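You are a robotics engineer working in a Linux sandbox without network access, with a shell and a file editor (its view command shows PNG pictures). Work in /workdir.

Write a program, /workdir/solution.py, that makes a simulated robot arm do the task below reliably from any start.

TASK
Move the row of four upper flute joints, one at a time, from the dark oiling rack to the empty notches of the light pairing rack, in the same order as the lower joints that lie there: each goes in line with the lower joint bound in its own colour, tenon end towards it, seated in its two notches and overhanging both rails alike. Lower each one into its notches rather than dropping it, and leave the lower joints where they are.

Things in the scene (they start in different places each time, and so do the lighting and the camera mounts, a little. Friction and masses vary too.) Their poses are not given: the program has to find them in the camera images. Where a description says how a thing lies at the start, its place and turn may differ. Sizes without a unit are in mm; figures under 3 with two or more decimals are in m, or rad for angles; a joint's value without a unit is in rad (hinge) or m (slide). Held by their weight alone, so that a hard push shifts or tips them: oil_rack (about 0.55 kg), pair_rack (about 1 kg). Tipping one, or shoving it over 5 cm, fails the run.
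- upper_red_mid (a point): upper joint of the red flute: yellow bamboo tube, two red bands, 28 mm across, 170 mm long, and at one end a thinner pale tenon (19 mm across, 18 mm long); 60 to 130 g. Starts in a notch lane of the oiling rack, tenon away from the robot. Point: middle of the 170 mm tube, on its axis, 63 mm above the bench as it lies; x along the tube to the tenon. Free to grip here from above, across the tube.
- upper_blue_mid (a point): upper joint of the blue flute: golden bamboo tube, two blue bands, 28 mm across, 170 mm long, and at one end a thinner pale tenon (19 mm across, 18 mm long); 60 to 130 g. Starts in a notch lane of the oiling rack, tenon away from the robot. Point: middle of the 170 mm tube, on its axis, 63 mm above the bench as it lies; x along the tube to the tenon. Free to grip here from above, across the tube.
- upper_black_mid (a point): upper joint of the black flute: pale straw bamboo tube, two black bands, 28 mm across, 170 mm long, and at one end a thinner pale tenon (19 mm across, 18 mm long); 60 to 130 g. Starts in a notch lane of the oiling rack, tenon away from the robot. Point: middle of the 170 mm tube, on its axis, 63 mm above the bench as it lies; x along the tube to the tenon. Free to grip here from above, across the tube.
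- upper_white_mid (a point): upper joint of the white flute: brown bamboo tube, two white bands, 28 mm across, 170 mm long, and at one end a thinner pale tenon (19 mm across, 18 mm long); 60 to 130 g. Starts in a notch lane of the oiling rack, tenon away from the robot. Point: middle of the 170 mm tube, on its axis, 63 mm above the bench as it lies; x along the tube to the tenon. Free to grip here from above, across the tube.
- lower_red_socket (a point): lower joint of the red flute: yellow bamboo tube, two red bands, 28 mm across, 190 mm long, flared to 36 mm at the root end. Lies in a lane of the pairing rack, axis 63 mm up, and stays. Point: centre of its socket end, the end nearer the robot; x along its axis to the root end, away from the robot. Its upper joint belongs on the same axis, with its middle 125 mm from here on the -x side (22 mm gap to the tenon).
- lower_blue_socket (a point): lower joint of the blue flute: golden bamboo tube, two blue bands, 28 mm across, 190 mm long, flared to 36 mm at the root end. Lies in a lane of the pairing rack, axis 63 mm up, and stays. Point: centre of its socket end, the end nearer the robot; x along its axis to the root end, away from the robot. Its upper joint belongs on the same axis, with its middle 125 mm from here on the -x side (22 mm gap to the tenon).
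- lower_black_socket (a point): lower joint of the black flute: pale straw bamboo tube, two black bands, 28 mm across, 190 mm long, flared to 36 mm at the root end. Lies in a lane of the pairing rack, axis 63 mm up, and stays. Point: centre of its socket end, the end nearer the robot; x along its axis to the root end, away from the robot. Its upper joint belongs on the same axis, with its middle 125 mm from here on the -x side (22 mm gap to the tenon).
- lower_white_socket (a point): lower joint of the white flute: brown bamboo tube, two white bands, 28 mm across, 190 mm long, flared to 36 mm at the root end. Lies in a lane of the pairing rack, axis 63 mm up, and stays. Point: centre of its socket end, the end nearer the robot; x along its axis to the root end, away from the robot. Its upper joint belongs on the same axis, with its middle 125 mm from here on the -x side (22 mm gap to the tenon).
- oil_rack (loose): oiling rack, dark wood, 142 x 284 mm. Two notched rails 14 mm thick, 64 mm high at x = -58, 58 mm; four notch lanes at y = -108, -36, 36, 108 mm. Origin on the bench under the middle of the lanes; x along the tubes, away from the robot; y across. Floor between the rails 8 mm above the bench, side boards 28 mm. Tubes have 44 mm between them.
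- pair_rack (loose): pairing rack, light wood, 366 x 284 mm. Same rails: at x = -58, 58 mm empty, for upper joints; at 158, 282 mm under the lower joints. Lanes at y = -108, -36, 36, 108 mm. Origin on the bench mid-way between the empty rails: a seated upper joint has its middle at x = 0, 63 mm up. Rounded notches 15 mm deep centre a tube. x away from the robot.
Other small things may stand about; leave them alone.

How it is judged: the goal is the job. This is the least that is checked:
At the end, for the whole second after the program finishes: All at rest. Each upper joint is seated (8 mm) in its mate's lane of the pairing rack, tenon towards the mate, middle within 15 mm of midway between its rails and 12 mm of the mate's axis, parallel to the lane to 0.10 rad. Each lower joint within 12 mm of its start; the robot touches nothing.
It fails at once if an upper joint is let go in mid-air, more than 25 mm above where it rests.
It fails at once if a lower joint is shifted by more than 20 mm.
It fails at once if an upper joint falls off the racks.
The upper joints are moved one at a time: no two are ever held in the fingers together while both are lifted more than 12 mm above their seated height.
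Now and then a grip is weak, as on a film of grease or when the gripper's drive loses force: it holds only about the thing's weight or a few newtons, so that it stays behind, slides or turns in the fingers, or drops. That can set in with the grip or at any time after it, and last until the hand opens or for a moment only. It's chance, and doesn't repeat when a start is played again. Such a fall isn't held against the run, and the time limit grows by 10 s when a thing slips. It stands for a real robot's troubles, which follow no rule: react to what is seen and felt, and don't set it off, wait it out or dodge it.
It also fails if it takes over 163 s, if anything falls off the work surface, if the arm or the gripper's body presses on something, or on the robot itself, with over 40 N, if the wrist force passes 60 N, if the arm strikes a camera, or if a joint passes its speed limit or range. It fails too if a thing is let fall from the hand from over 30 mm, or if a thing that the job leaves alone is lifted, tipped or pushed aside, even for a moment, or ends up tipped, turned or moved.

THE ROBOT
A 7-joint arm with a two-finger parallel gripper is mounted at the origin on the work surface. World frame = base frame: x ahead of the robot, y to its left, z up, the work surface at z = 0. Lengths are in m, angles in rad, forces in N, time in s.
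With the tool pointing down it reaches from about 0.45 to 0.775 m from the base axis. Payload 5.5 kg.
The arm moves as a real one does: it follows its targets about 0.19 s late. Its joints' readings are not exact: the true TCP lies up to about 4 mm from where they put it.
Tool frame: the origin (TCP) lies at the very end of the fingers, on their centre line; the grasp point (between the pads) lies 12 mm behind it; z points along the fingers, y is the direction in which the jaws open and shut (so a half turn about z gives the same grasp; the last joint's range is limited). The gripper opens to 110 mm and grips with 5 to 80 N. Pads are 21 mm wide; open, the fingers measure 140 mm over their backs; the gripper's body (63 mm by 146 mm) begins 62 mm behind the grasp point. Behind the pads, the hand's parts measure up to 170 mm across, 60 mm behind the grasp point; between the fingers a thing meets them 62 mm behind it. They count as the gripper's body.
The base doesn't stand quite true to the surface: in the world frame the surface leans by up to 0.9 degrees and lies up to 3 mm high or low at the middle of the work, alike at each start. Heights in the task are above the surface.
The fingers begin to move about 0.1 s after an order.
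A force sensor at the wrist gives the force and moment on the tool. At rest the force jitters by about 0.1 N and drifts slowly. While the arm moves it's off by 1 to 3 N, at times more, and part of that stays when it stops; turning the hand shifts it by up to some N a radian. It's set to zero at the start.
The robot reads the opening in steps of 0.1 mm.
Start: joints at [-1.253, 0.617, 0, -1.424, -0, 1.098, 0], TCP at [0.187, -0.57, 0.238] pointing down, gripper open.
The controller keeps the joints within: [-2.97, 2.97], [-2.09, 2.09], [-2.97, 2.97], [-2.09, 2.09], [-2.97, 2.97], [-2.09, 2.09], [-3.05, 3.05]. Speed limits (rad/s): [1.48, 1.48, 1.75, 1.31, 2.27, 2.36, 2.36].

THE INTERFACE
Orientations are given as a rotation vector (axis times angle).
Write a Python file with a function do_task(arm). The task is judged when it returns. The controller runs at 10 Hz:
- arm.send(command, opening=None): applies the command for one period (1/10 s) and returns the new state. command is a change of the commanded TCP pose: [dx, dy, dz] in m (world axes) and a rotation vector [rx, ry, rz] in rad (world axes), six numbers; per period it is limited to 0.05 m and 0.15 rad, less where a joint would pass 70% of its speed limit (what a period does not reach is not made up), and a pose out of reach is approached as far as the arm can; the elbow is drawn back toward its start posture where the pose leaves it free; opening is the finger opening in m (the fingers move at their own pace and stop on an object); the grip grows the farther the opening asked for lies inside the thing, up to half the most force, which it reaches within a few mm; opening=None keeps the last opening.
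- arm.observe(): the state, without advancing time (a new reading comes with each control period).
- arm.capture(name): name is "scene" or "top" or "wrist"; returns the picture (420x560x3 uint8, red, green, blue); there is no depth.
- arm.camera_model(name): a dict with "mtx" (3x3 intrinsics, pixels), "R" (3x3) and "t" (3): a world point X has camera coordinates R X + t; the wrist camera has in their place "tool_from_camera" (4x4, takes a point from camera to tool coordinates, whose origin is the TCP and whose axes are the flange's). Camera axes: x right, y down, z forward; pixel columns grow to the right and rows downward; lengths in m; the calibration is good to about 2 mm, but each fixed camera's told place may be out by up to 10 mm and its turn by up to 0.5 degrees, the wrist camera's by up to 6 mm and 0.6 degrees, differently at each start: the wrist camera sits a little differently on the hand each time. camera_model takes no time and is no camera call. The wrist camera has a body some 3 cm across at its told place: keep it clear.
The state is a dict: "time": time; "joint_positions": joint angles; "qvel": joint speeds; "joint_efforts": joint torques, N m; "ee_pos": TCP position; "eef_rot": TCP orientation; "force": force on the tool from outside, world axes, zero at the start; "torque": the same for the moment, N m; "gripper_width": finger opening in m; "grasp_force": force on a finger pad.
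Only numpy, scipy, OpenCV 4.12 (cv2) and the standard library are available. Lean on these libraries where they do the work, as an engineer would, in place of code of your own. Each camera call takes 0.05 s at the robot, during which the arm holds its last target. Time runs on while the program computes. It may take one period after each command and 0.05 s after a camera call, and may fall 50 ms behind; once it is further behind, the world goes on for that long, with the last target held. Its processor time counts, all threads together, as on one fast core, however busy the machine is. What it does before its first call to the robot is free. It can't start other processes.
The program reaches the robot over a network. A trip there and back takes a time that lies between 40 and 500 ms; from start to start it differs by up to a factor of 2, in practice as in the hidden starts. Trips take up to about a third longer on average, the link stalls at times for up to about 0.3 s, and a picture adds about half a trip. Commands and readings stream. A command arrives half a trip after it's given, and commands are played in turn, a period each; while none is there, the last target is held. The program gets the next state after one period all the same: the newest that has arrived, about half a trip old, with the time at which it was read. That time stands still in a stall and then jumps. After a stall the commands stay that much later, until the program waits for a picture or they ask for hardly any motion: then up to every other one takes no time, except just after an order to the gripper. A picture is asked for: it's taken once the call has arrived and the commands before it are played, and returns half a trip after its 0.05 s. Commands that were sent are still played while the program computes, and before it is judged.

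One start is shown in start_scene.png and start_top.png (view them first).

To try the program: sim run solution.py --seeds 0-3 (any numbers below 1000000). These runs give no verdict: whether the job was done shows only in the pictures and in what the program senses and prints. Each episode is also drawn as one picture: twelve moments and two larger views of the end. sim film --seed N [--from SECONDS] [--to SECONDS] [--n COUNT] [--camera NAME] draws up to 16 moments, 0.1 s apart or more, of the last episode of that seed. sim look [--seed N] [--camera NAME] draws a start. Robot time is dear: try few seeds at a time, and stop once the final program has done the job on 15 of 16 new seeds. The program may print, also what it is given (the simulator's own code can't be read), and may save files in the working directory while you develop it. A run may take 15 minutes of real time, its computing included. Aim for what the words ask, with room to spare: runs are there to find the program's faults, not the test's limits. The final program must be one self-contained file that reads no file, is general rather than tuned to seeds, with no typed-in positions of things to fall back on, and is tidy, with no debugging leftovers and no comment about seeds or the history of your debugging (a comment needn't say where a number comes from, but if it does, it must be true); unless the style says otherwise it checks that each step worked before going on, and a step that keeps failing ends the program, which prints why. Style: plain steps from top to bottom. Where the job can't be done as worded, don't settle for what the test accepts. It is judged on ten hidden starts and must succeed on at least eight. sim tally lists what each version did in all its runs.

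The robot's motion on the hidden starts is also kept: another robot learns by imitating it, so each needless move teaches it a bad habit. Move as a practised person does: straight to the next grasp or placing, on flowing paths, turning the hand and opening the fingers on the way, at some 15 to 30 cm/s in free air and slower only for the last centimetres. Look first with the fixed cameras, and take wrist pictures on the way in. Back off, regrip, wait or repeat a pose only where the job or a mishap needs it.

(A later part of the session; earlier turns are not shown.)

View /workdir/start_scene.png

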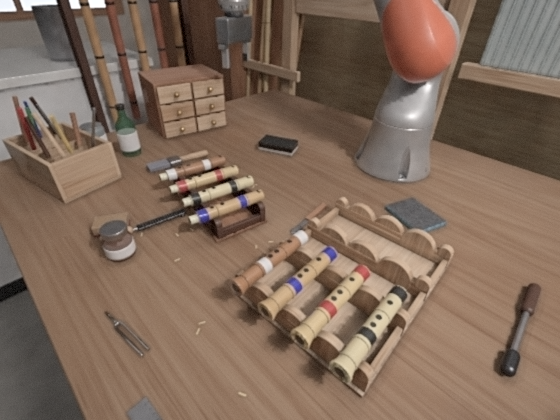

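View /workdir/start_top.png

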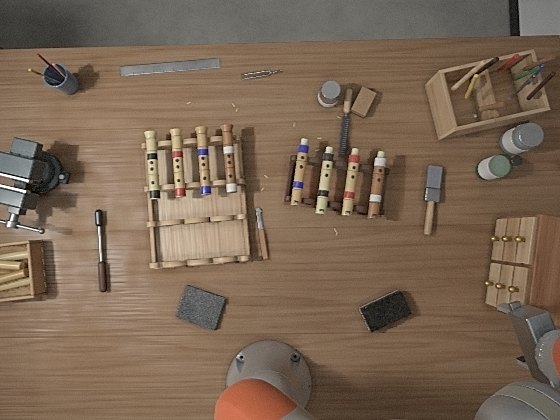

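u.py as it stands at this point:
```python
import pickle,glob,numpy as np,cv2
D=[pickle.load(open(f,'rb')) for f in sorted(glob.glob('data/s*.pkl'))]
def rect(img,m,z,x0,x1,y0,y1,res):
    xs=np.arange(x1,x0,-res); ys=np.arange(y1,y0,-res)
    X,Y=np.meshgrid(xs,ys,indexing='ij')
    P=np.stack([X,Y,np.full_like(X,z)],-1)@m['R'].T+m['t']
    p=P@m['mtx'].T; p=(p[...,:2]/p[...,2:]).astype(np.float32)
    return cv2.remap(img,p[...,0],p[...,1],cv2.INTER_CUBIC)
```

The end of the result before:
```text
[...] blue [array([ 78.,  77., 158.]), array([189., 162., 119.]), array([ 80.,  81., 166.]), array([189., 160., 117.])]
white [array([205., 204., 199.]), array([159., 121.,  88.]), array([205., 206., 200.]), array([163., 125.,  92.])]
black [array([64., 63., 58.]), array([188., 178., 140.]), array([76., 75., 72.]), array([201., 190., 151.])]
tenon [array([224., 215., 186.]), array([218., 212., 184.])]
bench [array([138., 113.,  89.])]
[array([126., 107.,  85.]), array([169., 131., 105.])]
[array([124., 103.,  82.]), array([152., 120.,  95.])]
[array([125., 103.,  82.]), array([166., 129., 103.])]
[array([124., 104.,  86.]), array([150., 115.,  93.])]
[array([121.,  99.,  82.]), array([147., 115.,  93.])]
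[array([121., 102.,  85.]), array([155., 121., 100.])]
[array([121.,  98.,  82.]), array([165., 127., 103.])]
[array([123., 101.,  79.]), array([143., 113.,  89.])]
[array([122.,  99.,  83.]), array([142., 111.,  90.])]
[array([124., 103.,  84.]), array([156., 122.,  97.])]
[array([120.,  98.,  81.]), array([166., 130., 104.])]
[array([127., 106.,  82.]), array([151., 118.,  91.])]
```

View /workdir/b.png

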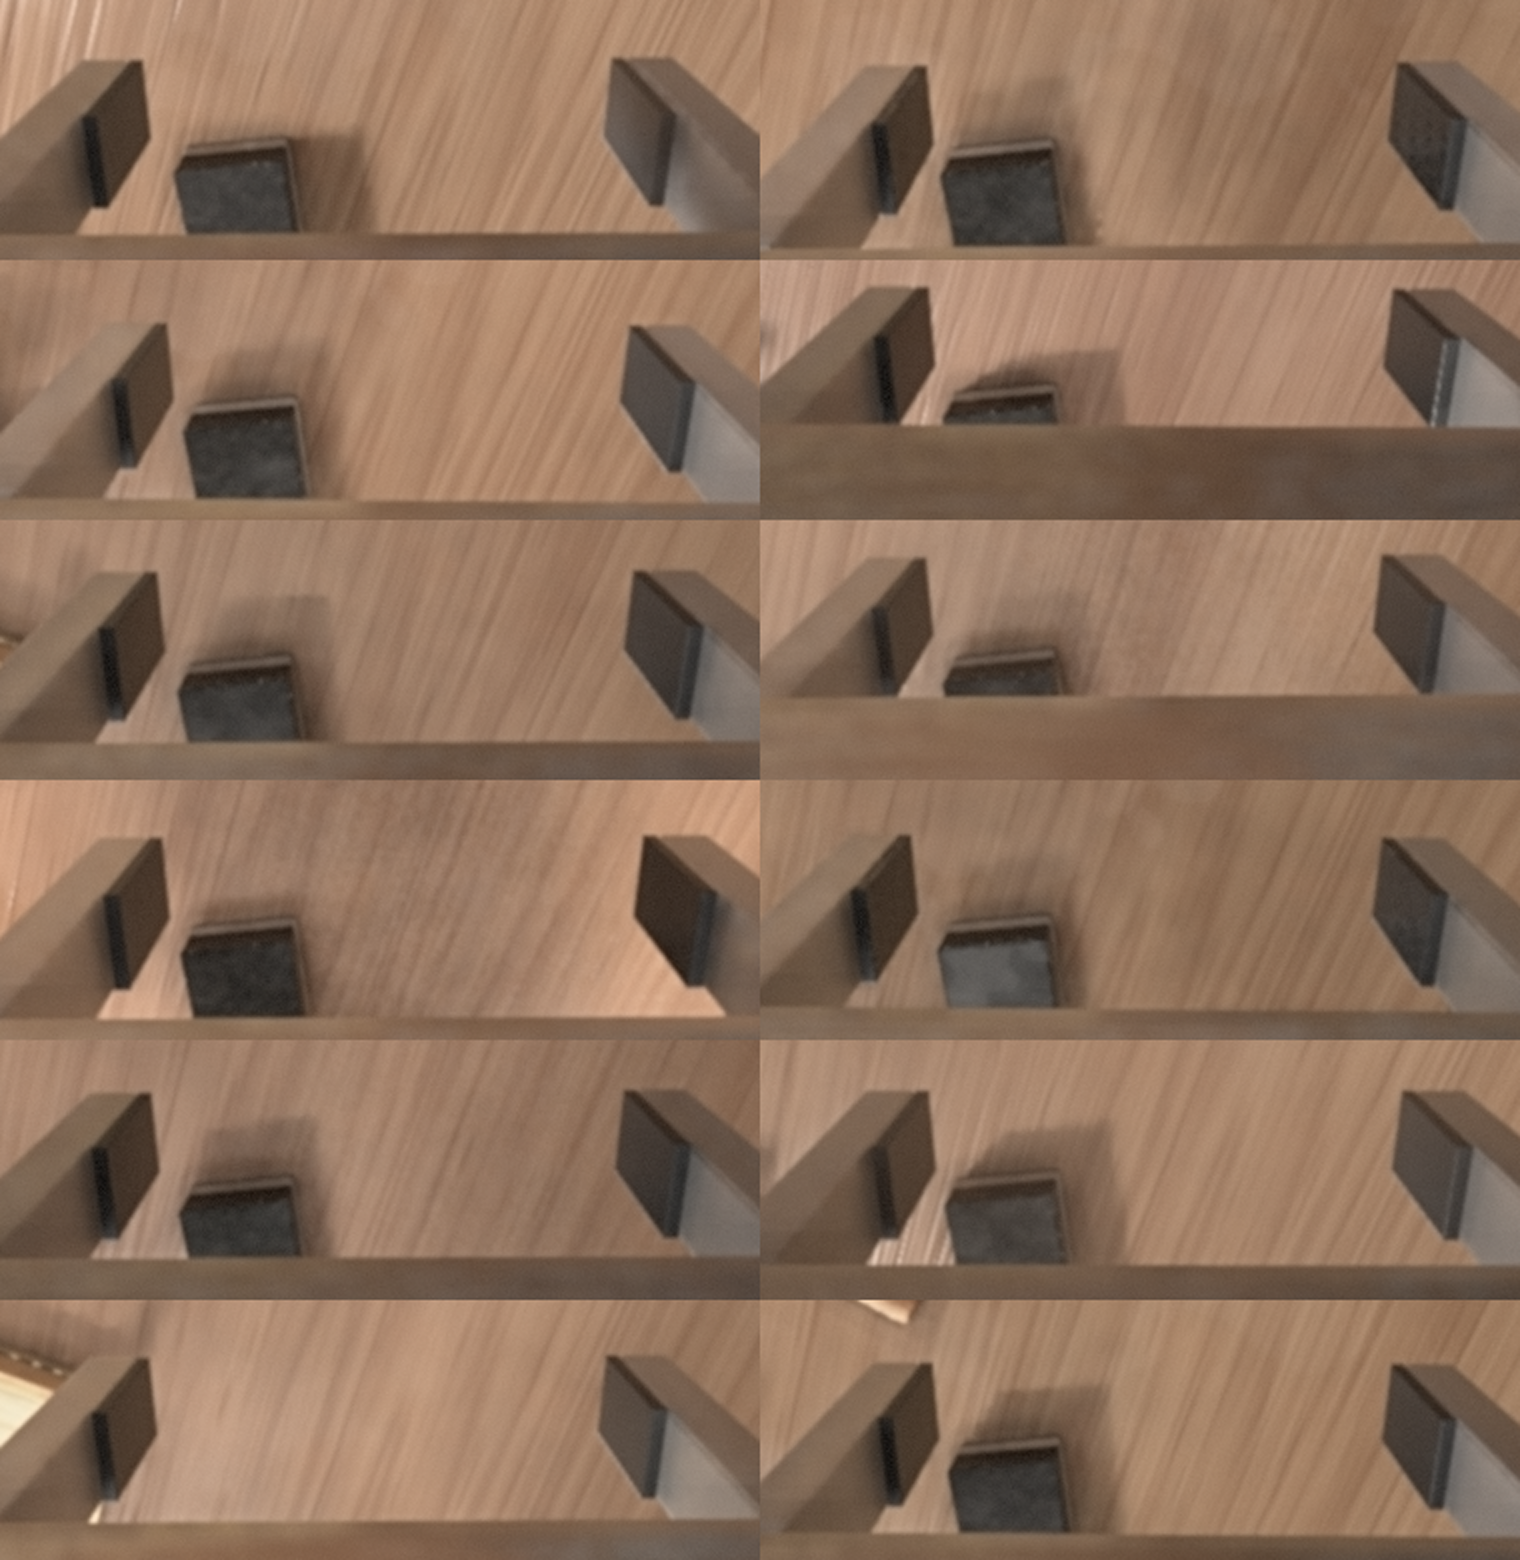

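```bash
cd /workdir; cat > t1.py <<'E'
from u import *
import time
m=D[0]['wrist_m']; T=m['tool_from_camera']; K=m['mtx']
def bp(u,v,ax,val):
    r=T[:3,:3]@np.linalg.solve(K,[u,v,1]); s=(val-T[ax,3])/r[ax]; return ((T[:3,3]+s*r)*1000).round(1)
for p in [(171,260.5),(174.5,298),(154,333),(149,288)]: print(bp(*p,1,.0552))
for p in [(406,259),(402.5,297),(427,332),(432,287)]: print(bp(*p,1,-.0552))
print(bp(280,347,2,-.074))
BAND={'red':(180,80,75),'blue':(75,75,162),'black':(62,62,58),'white':(205,205,200)}
BODY={'red':(192,172,128),'blue':(189,161,118),'black':(195,184,145),'white':(161,123,90)}
PROF={'upper':[(-85,-36,'body'),(-36,-19,'band'),(-19,62,'body'),(62,85,'band'),(85,103,'tenon')],
'lower':[(-95,-71,'band'),(-71,18,'body'),(18,36,'band'),(36,95,'body')]}
def feat(a):
    l=np.log(np.float32(a)+20); r,g,b=l[...,0],l[...,1],l[...,2]
    return np.dstack([(r+g+b)/3,2*(r-g),1.5*((r+g)/2-b)]).astype(np.float32)
res=.004
for d in D:
  t=time.time()
  out=[]
  best={}
  for yaw in np.arange(-.6,.61,.075):
    c,s=np.cos(yaw),np.sin(yaw)
    U,V=np.meshgrid(np.arange(-110,111)*res,np.arange(-140,141)*res)
    X=.58+c*U-s*V; Y=s*U+c*V
    mm=d['top_m']; P=(np.stack([X,Y,X*0+.07],-1)@mm['R'].T+mm['t'])@mm['mtx'].T; p=np.float32(P[...,:2]/P[...,2:])
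    F=feat(cv2.remap(cv2.GaussianBlur(d['top'],(0,0),.6),p,None,cv2.INTER_LINEAR))
    for kind in PROF:
      for col in BAND:
        xs=np.arange(-24,25)*4
        tp=np.zeros((6,49,3))+BODY[col]
        for a,b,w in PROF[kind]: tp[:,(xs>=a)&(xs<b)]={'body':BODY[col],'band':BAND[col],'tenon':(220,213,185)}[w]
        S=cv2.matchTemplate(F,feat(tp),cv2.TM_CCOEFF_NORMED)
        _,v,_,(i,j)=cv2.minMaxLoc(S)
        if v>best.get((kind,col),[0])[0]: best[kind,col]=(v,X[j+3,i+24],Y[j+3,i+24],yaw)
  print(round(time.time()-t,2),' | '.join('%.2f %.2f %.2f %.2f'%best[k] for k in best))
E
python t1.py
```

```text
[-11.9  55.2 -10.6]
[  6.3  55.2 -11.2]
[  7.   55.2 -34.8]
[-11.7  55.2 -34.1]
[ -4.5 -55.2   7.1]
[ 16.3 -55.2   6. ]
[ 15.8 -55.2 -22.7]
[ -4.9 -55.2 -21.5]
[-18.4   6.6 -74. ]
0.93 0.77 0.54 -0.03 -0.23 | 0.83 0.51 -0.24 -0.23 | 0.68 0.60 0.08 -0.00 | 0.82 0.53 -0.10 -0.23 | 0.84 0.64 0.30 -0.00 | 0.87 0.64 0.23 0.07 | 0.82 0.65 0.09 0.07 | 0.86 0.64 0.16 0.07
0.95 0.75 0.58 0.30 0.07 | 0.83 0.52 -0.10 0.45 | 0.69 0.58 0.23 -0.00 | 0.82 0.48 -0.03 0.45 | 0.83 0.63 0.30 0.07 | 0.87 0.64 0.16 0.07 | 0.77 0.64 0.23 -0.00 | 0.83 0.63 0.37 -0.00
0.94 0.72 0.63 0.07 -0.00 | 0.81 0.47 -0.30 0.15 | 0.67 0.63 0.15 -0.00 | 0.82 0.44 -0.09 0.07 | 0.80 0.68 0.08 0.07 | 0.85 0.68 0.22 -0.00 | 0.75 0.68 0.15 -0.00 | 0.82 0.68 0.29 -0.00
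0.93 0.76 0.51 0.09 0.15 | 0.82 0.50 0.16 0.07 | 0.66 0.49 0.23 0.07 | 0.86 0.48 0.31 0.07 | 0.77 0.70 -0.06 0.07 | 0.84 0.71 -0.13 0.07 | 0.71 0.71 -0.28 0.07 | 0.74 0.71 -0.20 0.07
0.98 0.78 0.43 0.04 0.30 | 0.86 0.39 0.18 0.30 | 0.73 0.38 0.25 0.30 | 0.87 0.42 0.11 0.30 | 0.79 0.63 -0.35 -0.08 | 0.85 0.64 -0.21 -0.08 | 0.77 0.65 -0.14 -0.08 | 0.81 0.64 -0.28 -0.08
1.0 0.77 0.45 -0.09 -0.15 | 0.82 0.45 -0.16 -0.15 | 0.72 0.53 0.17 -0.15 | 0.81 0.44 -0.24 -0.08 | 0.82 0.59 0.31 -0.08 | 0.86 0.60 0.38 -0.08 | 0.78 0.58 0.17 -0.08 | 0.81 0.59 0.24 -0.08
0.97 0.80 0.47 -0.30 -0.08 | 0.85 0.48 -0.23 -0.00 | 0.71 0.47 -0.08 -0.00 | 0.84 0.47 -0.15 -0.08 | 0.81 0.73 0.22 -0.00 | 0.82 0.73 0.14 -0.08 | 0.77 0.73 0.29 -0.00 | 0.82 0.72 0.08 -0.00
0.92 0.80 0.58 -0.26 0.15 | 0.86 0.57 -0.19 0.07 | 0.72 0.57 -0.11 0.07 | 0.83 0.55 -0.04 0.07 | 0.83 0.62 0.08 -0.08 | 0.87 0.63 0.29 -0.08 | 0.78 0.62 0.15 -0.00 | 0.86 0.63 0.22 -0.08
0.93 0.76 0.55 0.29 0.37 | 0.81 0.59 0.16 0.37 | 0.72 0.51 0.36 0.37 | 0.77 0.56 0.23 0.37 | 0.80 0.68 -0.21 0.07 | 0.85 0.67 -0.14 0.07 | 0.76 0.68 -0.29 0.07 | 0.78 0.67 -0.07 0.07
0.93 0.76 0.55 0.15 0.22 | 0.82 0.50 0.36 0.22 | 0.71 0.53 -0.05 -0.00 | 0.79 0.52 0.29 0.30 | 0.73 0.70 -0.16 0.07 | 0.76 0.68 -0.02 0.07 | 0.69 0.47 -0.06 0.07 | 0.68 0.69 -0.09 0.07
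0.91 0.75 0.55 -0.24 -0.15 | 0.81 0.52 -0.04 0.07 | 0.67 0.51 0.17 0.07 | 0.78 0.51 0.03 0.07 | 0.79 0.60 -0.24 -0.08 | 0.85 0.59 -0.31 -0.08 | 0.72 0.60 -0.17 -0.08 | 0.79 0.59 -0.38 -0.08
0.97 0.71 0.50 -0.25 0.15 | 0.82 0.47 -0.11 0.22 | 0.63 0.49 0.15 0.30 | 0.80 0.52 -0.32 0.22 | 0.72 0.64 0.02 -0.00 | 0.77 0.65 0.24 -0.08 | 0.67 0.65 0.17 -0.00 | 0.71 0.64 0.09 -0.15
```

```bash
cd /workdir; mkdir -p logs; cat > ex.py <<'E'
import numpy as np, pickle
from scipy.spatial.transform import Rotation as Rot
def do_task(arm):
    s=arm.observe(); cur=[s['ee_pos'].copy(),Rot.from_rotvec(s['eef_rot'])]; log=[]; pics=[]
    def go(p,yaw,T,op=None,hold=4):
        R=Rot.from_euler('z',yaw)*Rot.from_euler('y',np.pi)
        dp=np.array(p)-cur[0]; dr=(R*cur[1].inv()).as_rotvec()
        u=np.linspace(0,1,int(T*10)+1); u=u*u*(3-2*u)
        for k in list(np.diff(u))+[0]*hold:
            cur[0]=cur[0]+dp*k
            log.append((cur[0],arm.send(np.r_[dp*k,dr*k],op)))
        cur[1]=R
        print(np.round(log[-1][1]['ee_pos']-p,4),log[-1][1]['force'].round(1),log[-1][1]['time'])
    def pic():
        im=arm.capture('wrist'); pics.append((im,arm.observe()))
    pic()
    go([.58,-.02,.30],0,3.2); pic()
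    go([.54,-.03,.13],-.17,1.4,.057); pic()
    go([.43,.1,.11],.05,1.4); pic()
    go([.6,.2,.16],.05,1.4); pic()
    pickle.dump((log,pics,arm.camera_model('wrist'),arm.capture('top')),open('logs/ex.pkl','wb'))
E
sim run ex.py --seeds 0; python - <<'E'
import pickle,numpy as np,cv2
log,pics,m,top=pickle.load(open('logs/ex.pkl','rb'))
cv2.imwrite('a.png',cv2.resize(np.vstack([np.hstack([p[0] for p in pics[i:i+2]]) for i in (1,3)]),None,fx=1.6,fy=1.6,interpolation=cv2.INTER_CUBIC)[...,::-1])
for c,s in log[20:58]: print(round(s['time'],3),c.round(4),s['ee_pos'].round(4),s['force'].round(1),s['gripper_width'])
print([p[1]['time'] for p in pics])
E
```

View /workdir/a.png

```text
seed 0: ran (11.86 s)
  peaks (forces smoothed over 0.04 s; joint_speed as a share of its limit): {'wrist_N': 1.07, 'joint_speed': 0.51}
  printed:
    [-0.0005 -0.0008 -0.0001] [-3.9 -1.8  0.1] 3.7833
    [0.0002 0.0001 0.0011] [-3.5 -1.1 -0.4] 5.85
    [ 0.0008 -0.0009  0.0001] [-4.1 -1.3  0.3] 7.9083
    [-0.001  -0.0006 -0.0003] [-4.3 -1.8 -0. ] 9.9833
seed 0 drawn, picture: /workdir/pics/film_13_0.png
1 run
2.292 [ 0.4727 -0.1703  0.2829] [ 0.4167 -0.2514  0.2738] [-1.7  0.2  0.5] 0.11045200000000001
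2.392 [ 0.489  -0.1476  0.2855] [ 0.4346 -0.2263  0.2766] [-3.4 -1.3 -0.7] 0.11045200000000001
2.483 [ 0.5043 -0.126   0.288 ] [ 0.4506 -0.2038  0.2792] [-3.5 -0.7 -0.5] 0.11045200000000001
2.583 [ 0.5187 -0.1059  0.2902] [ 0.4676 -0.1799  0.2819] [-3.5 -0.6  0.2] 0.11045200000000001
2.683 [ 0.5319 -0.0874  0.2923] [ 0.4839 -0.1568  0.2845] [-3.3 -0.5 -1. ] 0.11045200000000001
2.783 [ 0.5438 -0.0708  0.2942] [ 0.4994 -0.135   0.2871] [-1.7 -0.6 -1.7] 0.11045200000000001
2.883 [ 0.5542 -0.0561  0.2959] [ 0.5139 -0.1144  0.2894] [-3.1 -2.   0.3] 0.11045200000000001
2.983 [ 0.5631 -0.0436  0.2973] [ 0.5273 -0.0954  0.2916] [-3.4 -2.   0.4] 0.11045200000000001
3.075 [ 0.5703 -0.0336  0.2985] [ 0.5385 -0.0795  0.2934] [-3.4  0.2  0.8] 0.11045200000000001
3.183 [ 0.5756 -0.0262  0.2993] [ 0.5502 -0.0628  0.2952] [-3.6 -1.5 -0.5] 0.11045200000000001
3.283 [ 0.5789 -0.0216  0.2998] [ 0.5594 -0.0496  0.2968] [-2.9 -1.3 -0.1] 0.11045200000000001
3.383 [ 0.58 -0.02  0.3 ] [ 0.567  -0.0387  0.2979] [-3.6 -1.2 -0.5] 0.11045200000000001
3.483 [ 0.58 -0.02  0.3 ] [ 0.5728 -0.0304  0.2988] [-3.5 -0.4 -0.3] 0.11045200000000001
3.575 [ 0.58 -0.02  0.3 ] [ 0.5763 -0.0252  0.2994] [-3.4 -1.4 -0.2] 0.11045200000000001
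3.683 [ 0.58 -0.02  0.3 ] [ 0.5786 -0.022   0.2997] [-3.7 -1.3  0.1] 0.11045200000000001
3.783 [ 0.58 -0.02  0.3 ] [ 0.5795 -0.0208  0.2999] [-3.9 -1.8  0.1] 0.11045200000000001
4.15 [ 0.5794 -0.0201  0.2975] [ 0.58 -0.02  0.3 ] [-4.2 -1.6 -0. ] 0.11045200000000001
4.25 [ 0.5778 -0.0206  0.2906] [ 0.58 -0.02  0.3 ] [-4.  -1.7  0.1] 0.11045200000000001
4.35 [ 0.5753 -0.0212  0.2799] [ 0.5799 -0.02    0.2994] [-4.  -1.9 -0. ] 0.101336
4.45 [ 0.5721 -0.022   0.2663] [ 0.5792 -0.0202  0.2967] [-3.5 -1.5  0.2] 0.06762800000000001
4.558 [ 0.5683 -0.0229  0.2504] [ 0.5778 -0.0205  0.2902] [-3.3 -0.8  0.2] 0.058088
4.65 [ 0.5643 -0.0239  0.2331] [ 0.5758 -0.021   0.2815] [-3.2 -1.8  0.3] 0.057134000000000004
4.75 [ 0.56  -0.025  0.215] [ 0.573  -0.0217  0.2692] [-4.2 -2.6  1.1] 0.057028
4.85 [ 0.5557 -0.0261  0.1969] [ 0.5697 -0.0226  0.2544] [-3.6 -2.4 -0.1] 0.057028
4.95 [ 0.5517 -0.0271  0.1796] [ 0.5659 -0.0236  0.238 ] [-3.3 -1.5  0.3] 0.057028
5.042 [ 0.5479 -0.028   0.1637] [ 0.5622 -0.0245  0.222 ] [-3.8 -2.  -0.5] 0.057028
5.15 [ 0.5447 -0.0288  0.1501] [ 0.5577 -0.0256  0.2029] [-5.7 -2.1 -1.3] 0.057028
5.25 [ 0.5422 -0.0294  0.1394] [ 0.5536 -0.0266  0.1858] [-3.8 -3.2  0.3] 0.057028
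5.342 [ 0.5406 -0.0299  0.1325] [ 0.5501 -0.0275  0.1711] [-3.7 -1.3 -0.1] 0.057028
5.45 [ 0.54 -0.03  0.13] [ 0.5464 -0.0284  0.156 ] [-4.2 -1.3 -0.3] 0.057028
5.55 [ 0.54 -0.03  0.13] [ 0.5436 -0.0291  0.1448] [-3.8 -0.8  0.2] 0.057028
5.65 [ 0.54 -0.03  0.13] [ 0.5417 -0.0295  0.137 ] [-4.2 -1.3 -0.5] 0.057028
5.75 [ 0.54 -0.03  0.13] [ 0.5407 -0.0298  0.1329] [-3.6 -1.5 -0.3] 0.057028
5.85 [ 0.54 -0.03  0.13] [ 0.5402 -0.0299  0.1311] [-3.5 -1.1 -0.4] 0.057028
6.217 [ 0.5384 -0.0281  0.1297] [ 0.54 -0.03  0.13] [-3.5 -1.2 -0.1] 0.057028
6.317 [ 0.5339 -0.0228  0.1289] [ 0.54 -0.03  0.13] [-3.4 -1.4 -0.1] 0.057028
6.425 [ 0.527  -0.0147  0.1276] [ 0.5394 -0.0293  0.1299] [-3.5 -1.7 -0.2] 0.057028
6.517 [ 0.5182 -0.0042  0.126 ] [ 0.5376 -0.0272  0.1295] [-3.7 -2.4 -0.3] 0.057028
[0.1833, 4.05, 6.1167, 8.1833, 10.2333]
```

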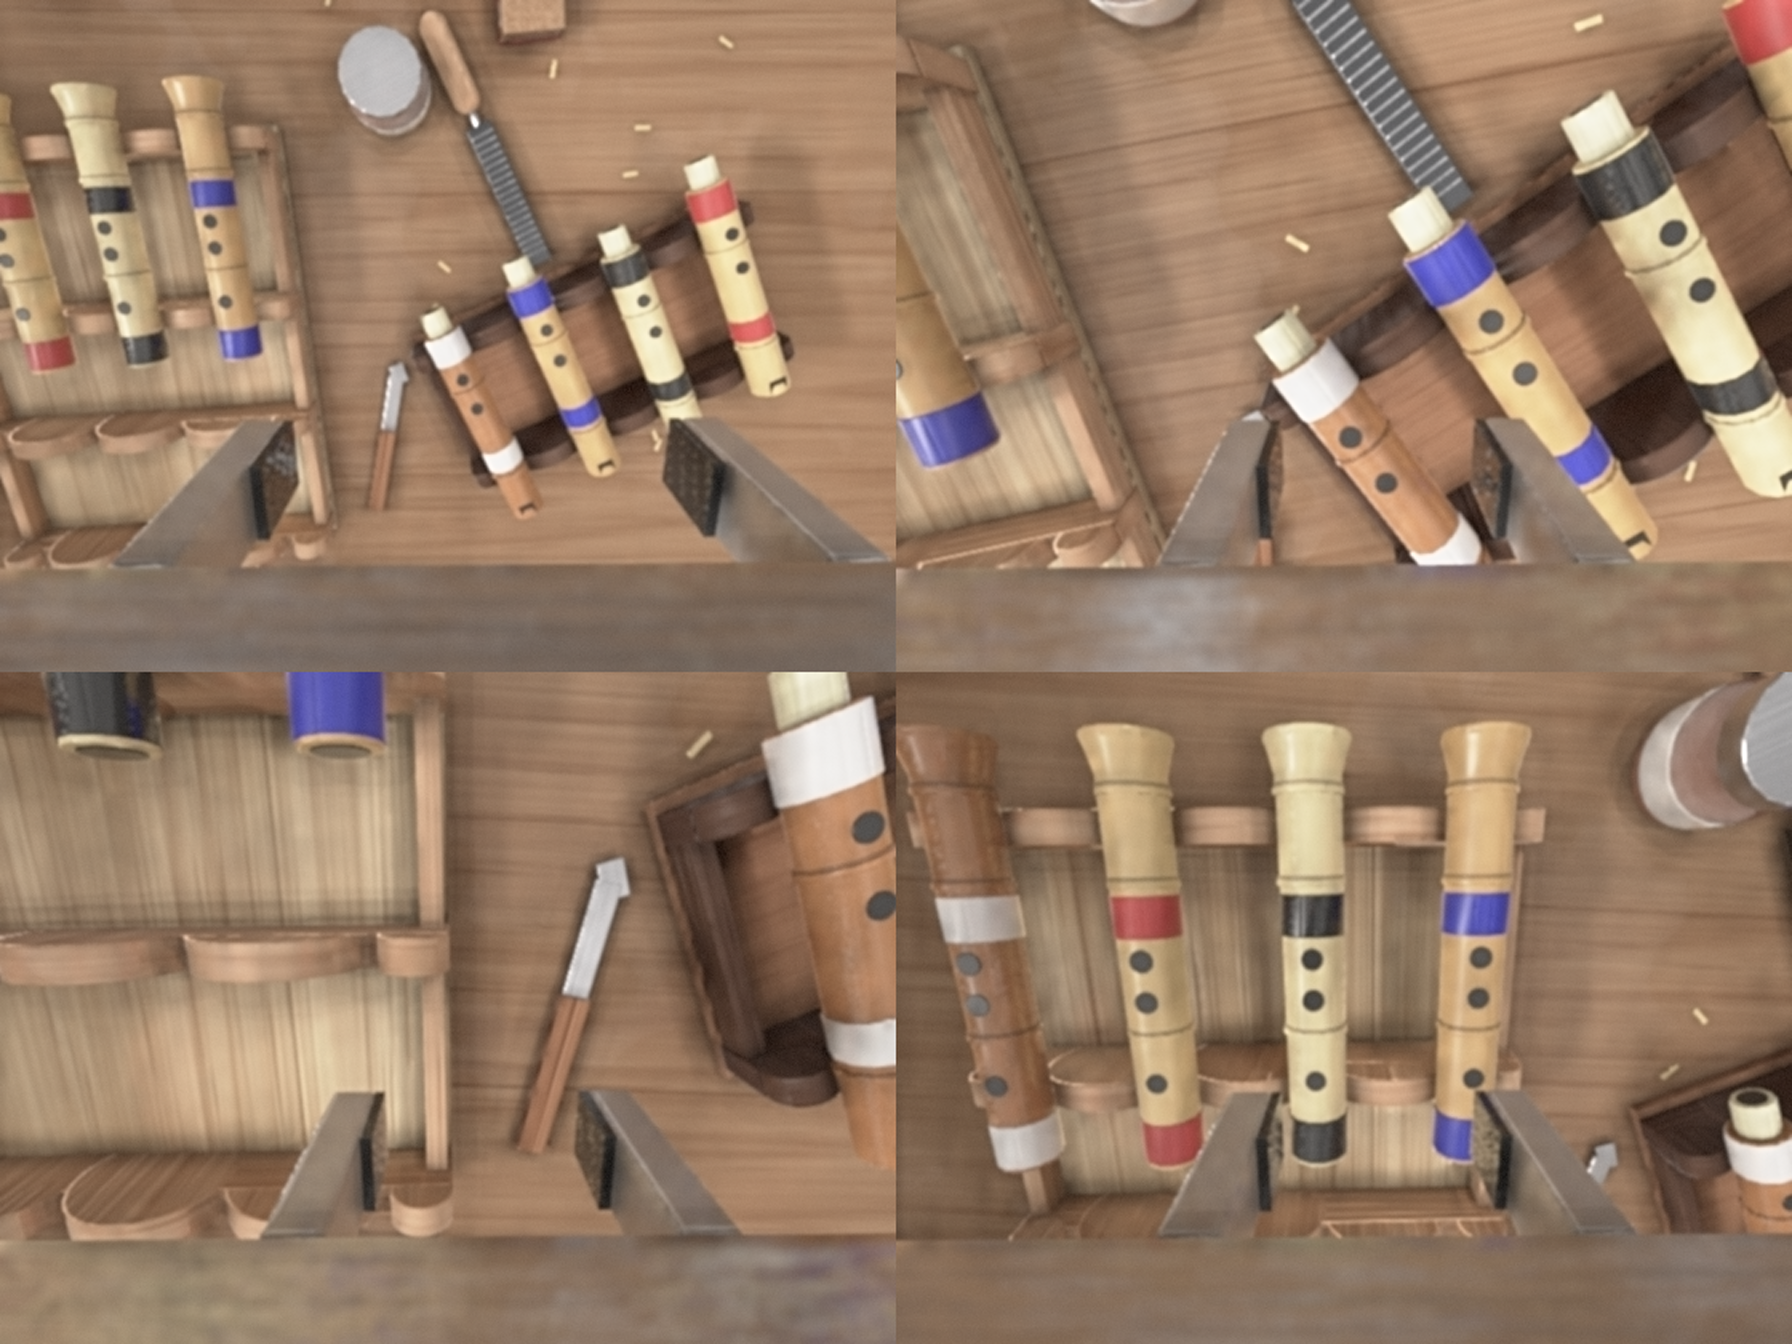

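```bash
cd /workdir; cat > vis.py <<'E'
import cv2
import numpy as np
from scipy.ndimage import map_coordinates, maximum_filter1d, uniform_filter1d
from scipy.optimize import least_squares, linear_sum_assignment
from scipy.spatial.transform import Rotation

cv2.setNumThreads(1)

RADIUS = 0.014
SEAT_HEIGHT = 0.063
LANES = np.array([-0.108, -0.036, 0.036, 0.108])
BAND_RGB = {"red": (180, 75, 72), "blue": (72, 70, 162), "black": (60, 60, 58), "white": (205, 205, 200)}
BAMBOO_RGB = {"red": (196, 175, 128), "blue": (192, 162, 116), "black": (198, 187, 145), "white": (163, 122, 88)}
TENON_RGB = (220, 213, 185)
COLOURS = list(BAND_RGB)
HALF_LENGTH = {"upper": 0.085, "lower": 0.095}
BANDS = {"upper": [(-0.036, -0.019), (0.062, 0.084)], "lower": [(-0.094, -0.071), (0.018, 0.036)]}
PAD_HALF_WIDTH = 0.0105
PAD_LENGTH = 0.026
BODY_EDGE = (-0.0184, -0.074)
CELL = 0.004


def frame(pose):
    """4x4 matrix of a pose (x, y, z, yaw, pitch[, roll])."""
    T = np.eye(4)
    T[:3, :3] = Rotation.from_euler("ZYX"[:len(pose) - 3], pose[3:]).as_matrix()
    T[:3, 3] = pose[:3]
    return T


def apply(T, points):
    return np.asarray(points) @ T[:3, :3].T + T[:3, 3]


def features(rgb):
    r, g, b = np.moveaxis(np.log(np.float32(rgb) + 20), -1, 0)
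    return np.stack([(r + g + b) / 3, 2 * (r - g), 0.75 * (r + g) - 1.5 * b], -1)


class View:
    def __init__(self, image, mtx, camera_from_world):
        self.image = image
        self.features = cv2.GaussianBlur(features(image), (0, 0), 0.7)
        self.mtx, self.camera_from_world = mtx, camera_from_world
        self.eye = np.linalg.inv(camera_from_world)[:3, 3]
        self.clear = np.zeros(image.shape[:2], np.uint8)
        self.clear[3:-3, 3:-3] = 1

    def project(self, points):
        p = apply(self.camera_from_world, points) @ self.mtx.T
        return np.float32(p[..., :2] / np.maximum(p[..., 2:], 1e-3))

    def sample(self, pixels):
        return (cv2.remap(self.features, pixels, None, cv2.INTER_LINEAR),
                cv2.remap(self.clear, pixels, None, cv2.INTER_NEAREST) > 0)


def pattern(kind, colour, along):
    rgb = np.tile(BAMBOO_RGB[colour], (len(along), 1))
    rgb[along > HALF_LENGTH[kind]] = TENON_RGB
    for start, end in BANDS[kind]:
        rgb[(along >= start) & (along <= end)] = BAND_RGB[colour]
    return features(rgb)


def plan_view(view, centre, yaw, reach):
    n = int(reach / CELL)
    u, v = np.meshgrid(np.arange(-n - 24, n + 25) * CELL, np.arange(-n - 3, n + 4) * CELL)
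    points = apply(frame([*centre, yaw, 0]), np.dstack([u, v, np.full_like(u, RADIUS / 2)]))
    plan, clear = view.sample(view.project(points))
    plan[~clear] = features(BAMBOO_RGB["blue"])
    return plan, points[3:-3, 24:-24] - [0, 0, RADIUS / 2]


def likeness_map(plan, kind, colour):
    fine = pattern(kind, colour, (np.arange(49 * 4) - 97.5) * CELL / 4)
    strip = fine.reshape(49, 4, 3).mean(1)
    template = np.tile(strip, (7, 1, 1))
    return cv2.matchTemplate(plan, template, cv2.TM_CCOEFF_NORMED)


def tube_outline(kind, eye, lane=0.0):
    to_eye = eye - [0, lane, 0]
    facing = np.arctan2(to_eye[2], to_eye[1])
    limb = np.arccos(RADIUS / np.hypot(*to_eye[1:]))
    radial = lambda a: np.array([0, np.cos(a), np.sin(a)])
    edges = []
    for x in np.arange(0.004 - HALF_LENGTH[kind], 0.082, 0.004):
        for a in (facing - limb, facing + limb):
            edges.append(([x, lane, 0] + RADIUS * radial(a), [1, 0, 0]))
    for x in np.ravel(BANDS[kind]):
        for a in facing + np.linspace(-0.9, 0.9, 9):
            edges.append(([x, lane, 0] + RADIUS * radial(a), radial(a + np.pi / 2)))
    return np.array(edges)


def fit_outline(view, outline, pose, sigma, reaches=(6, 4, 2.5)):
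    start = pose = np.array(pose, float)
    for reach in reaches:
        T = frame(pose)
        edges = outline(apply(np.linalg.inv(T), view.eye))
        points = edges[:, 0]
        pixels = view.project(apply(T, points))
        tangent = view.project(apply(T, points + 0.001 * edges[:, 1])) - pixels
        normal = tangent[:, ::-1] * [1, -1] / np.linalg.norm(tangent, axis=1, keepdims=True)
        offsets = np.arange(-reach - 1, reach + 1.1, 0.25)
        colours, clear = view.sample(np.float32(pixels[:, None] + offsets[:, None] * normal[:, None]))
        contrast = np.linalg.norm(colours[:, 8:] - colours[:, :-8], axis=2)
        best = contrast.argmax(1)
        seen = clear.all(1)
        found = seen & (best > 0) & (best < contrast.shape[1] - 1)
        weight = np.minimum(contrast.max(1) / 0.3, 1) * found
        target = pixels + offsets[4:-4][best, None] * normal

        def misfit(p):
            return ((view.project64(apply(frame(p), points)) - target) * normal).sum(1)

        def residuals(p):
            e = misfit(p) / (reach / 4)
            return np.r_[weight * np.sign(e) * np.sqrt(np.log1p(e * e)), (p - start) / sigma]

        pose = least_squares(residuals, pose, x_scale=sigma, method="lm", xtol=1e-4, ftol=1e-4).x
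    good = found & (np.abs(misfit(pose)) < 1.2) & (weight > 0.3)
    view.dbg = getattr(view, 'dbg', []) + [(view.project(apply(frame(pose), points)), good, target, misfit(pose), seen)]
    return pose, good.sum() / max(seen.sum(), 1), seen.mean()


def p64(self, points):
    p = apply(self.camera_from_world, points) @ self.mtx.T
    return p[..., :2] / np.maximum(p[..., 2:], 1e-3)
View.project64 = p64


def hand_outline(width, pad=None):
    L, (bx, bz), z0, W = pad or (PAD_LENGTH, BODY_EDGE, 0, PAD_HALF_WIDTH)
    edges = []
    for y in (-width / 2, width / 2):
        edges += [([x, y, z0], [1, 0, 0]) for x in np.linspace(-0.008, 0.008, 12)]
        edges += [([W, y, z], [0, 0, 1]) for z in np.linspace(-0.018, -0.003, 12)]
        edges += [([-W, y + np.sign(y) * d, z0], [0, 1, 0]) for d in np.linspace(0.002, 0.012, 8)]
    return np.array(edges)
E
cat > t2.py <<'E'
from u import *
from vis import *
m=D[0]['wrist_m']; T=m['tool_from_camera']; K=m['mtx']
ims=[]
for d in D:
    T=d['wrist_m']['tool_from_camera']
    v=View(d['wrist'],K,np.linalg.inv(T))
    e=hand_outline(.11045); e[:,0]-=T[:3,3]
    p,q,s=fit_outline(v,lambda eye:e,[*T[:3,3],0,0,0],np.array([.004]*3+[.006]*3),reaches=(18,10,5,2.5))
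    print(((p[:3]-T[:3,3])*1000).round(1),np.degrees(p[3:]).round(2),round(q,2),v.dbg[-1][3].std().round(2))
    im=cv2.resize(d['wrist'],None,fx=2,fy=2,interpolation=cv2.INTER_CUBIC)
    for (x,y),g in zip(*v.dbg[-1][:2]): cv2.circle(im,(round(x*2+.5),round(y*2+.5)),1,(0,255,0) if g else (255,0,0),-1)
    ims.append(im[460:720,200:960])
cv2.imwrite('b.png',np.vstack([np.hstack(ims[i:i+2]) for i in range(0,12,2)])[...,::-1])
E
python t2.py
```

View /workdir/b.png

```text
[ 1.5  3.6 -1.4] [-0.2   0.18 -0.15] 0.97 0.43
[ 2.5 -2.2 -2.2] [-0.32  0.12 -0.18] 0.97 0.55
[ 3.8 -1.3  0.3] [0.25 0.05 0.13] 0.84 0.68
[-4.7 -1.6  1.9] [0.22 0.07 0.18] 0.94 0.45
[-1.1 -0.6 -3. ] [-0.21  0.09 -0.16] 0.97 0.62
[-1.6 -0.7  4. ] [-0.23  0.01 -0.21] 0.94 0.44
[-0.7 -2.1 -4.7] [-0.13  0.17 -0.04] 0.95 0.48
[ 0.9  1.7 -1.8] [0.3  0.01 0.16] 0.8 0.75
[-0.6  1.3 -1.9] [-0.26  0.11 -0.13] 0.95 0.55
[-0.6 -2.7 -2.1] [-0.02  0.07  0.03] 0.97 0.37
[2.7 3.  2.4] [-0.18  0.1  -0.29] 0.84 0.62
[ 4.  -1.8  1.3] [0.16 0.11 0.22] 0.97 0.46
```

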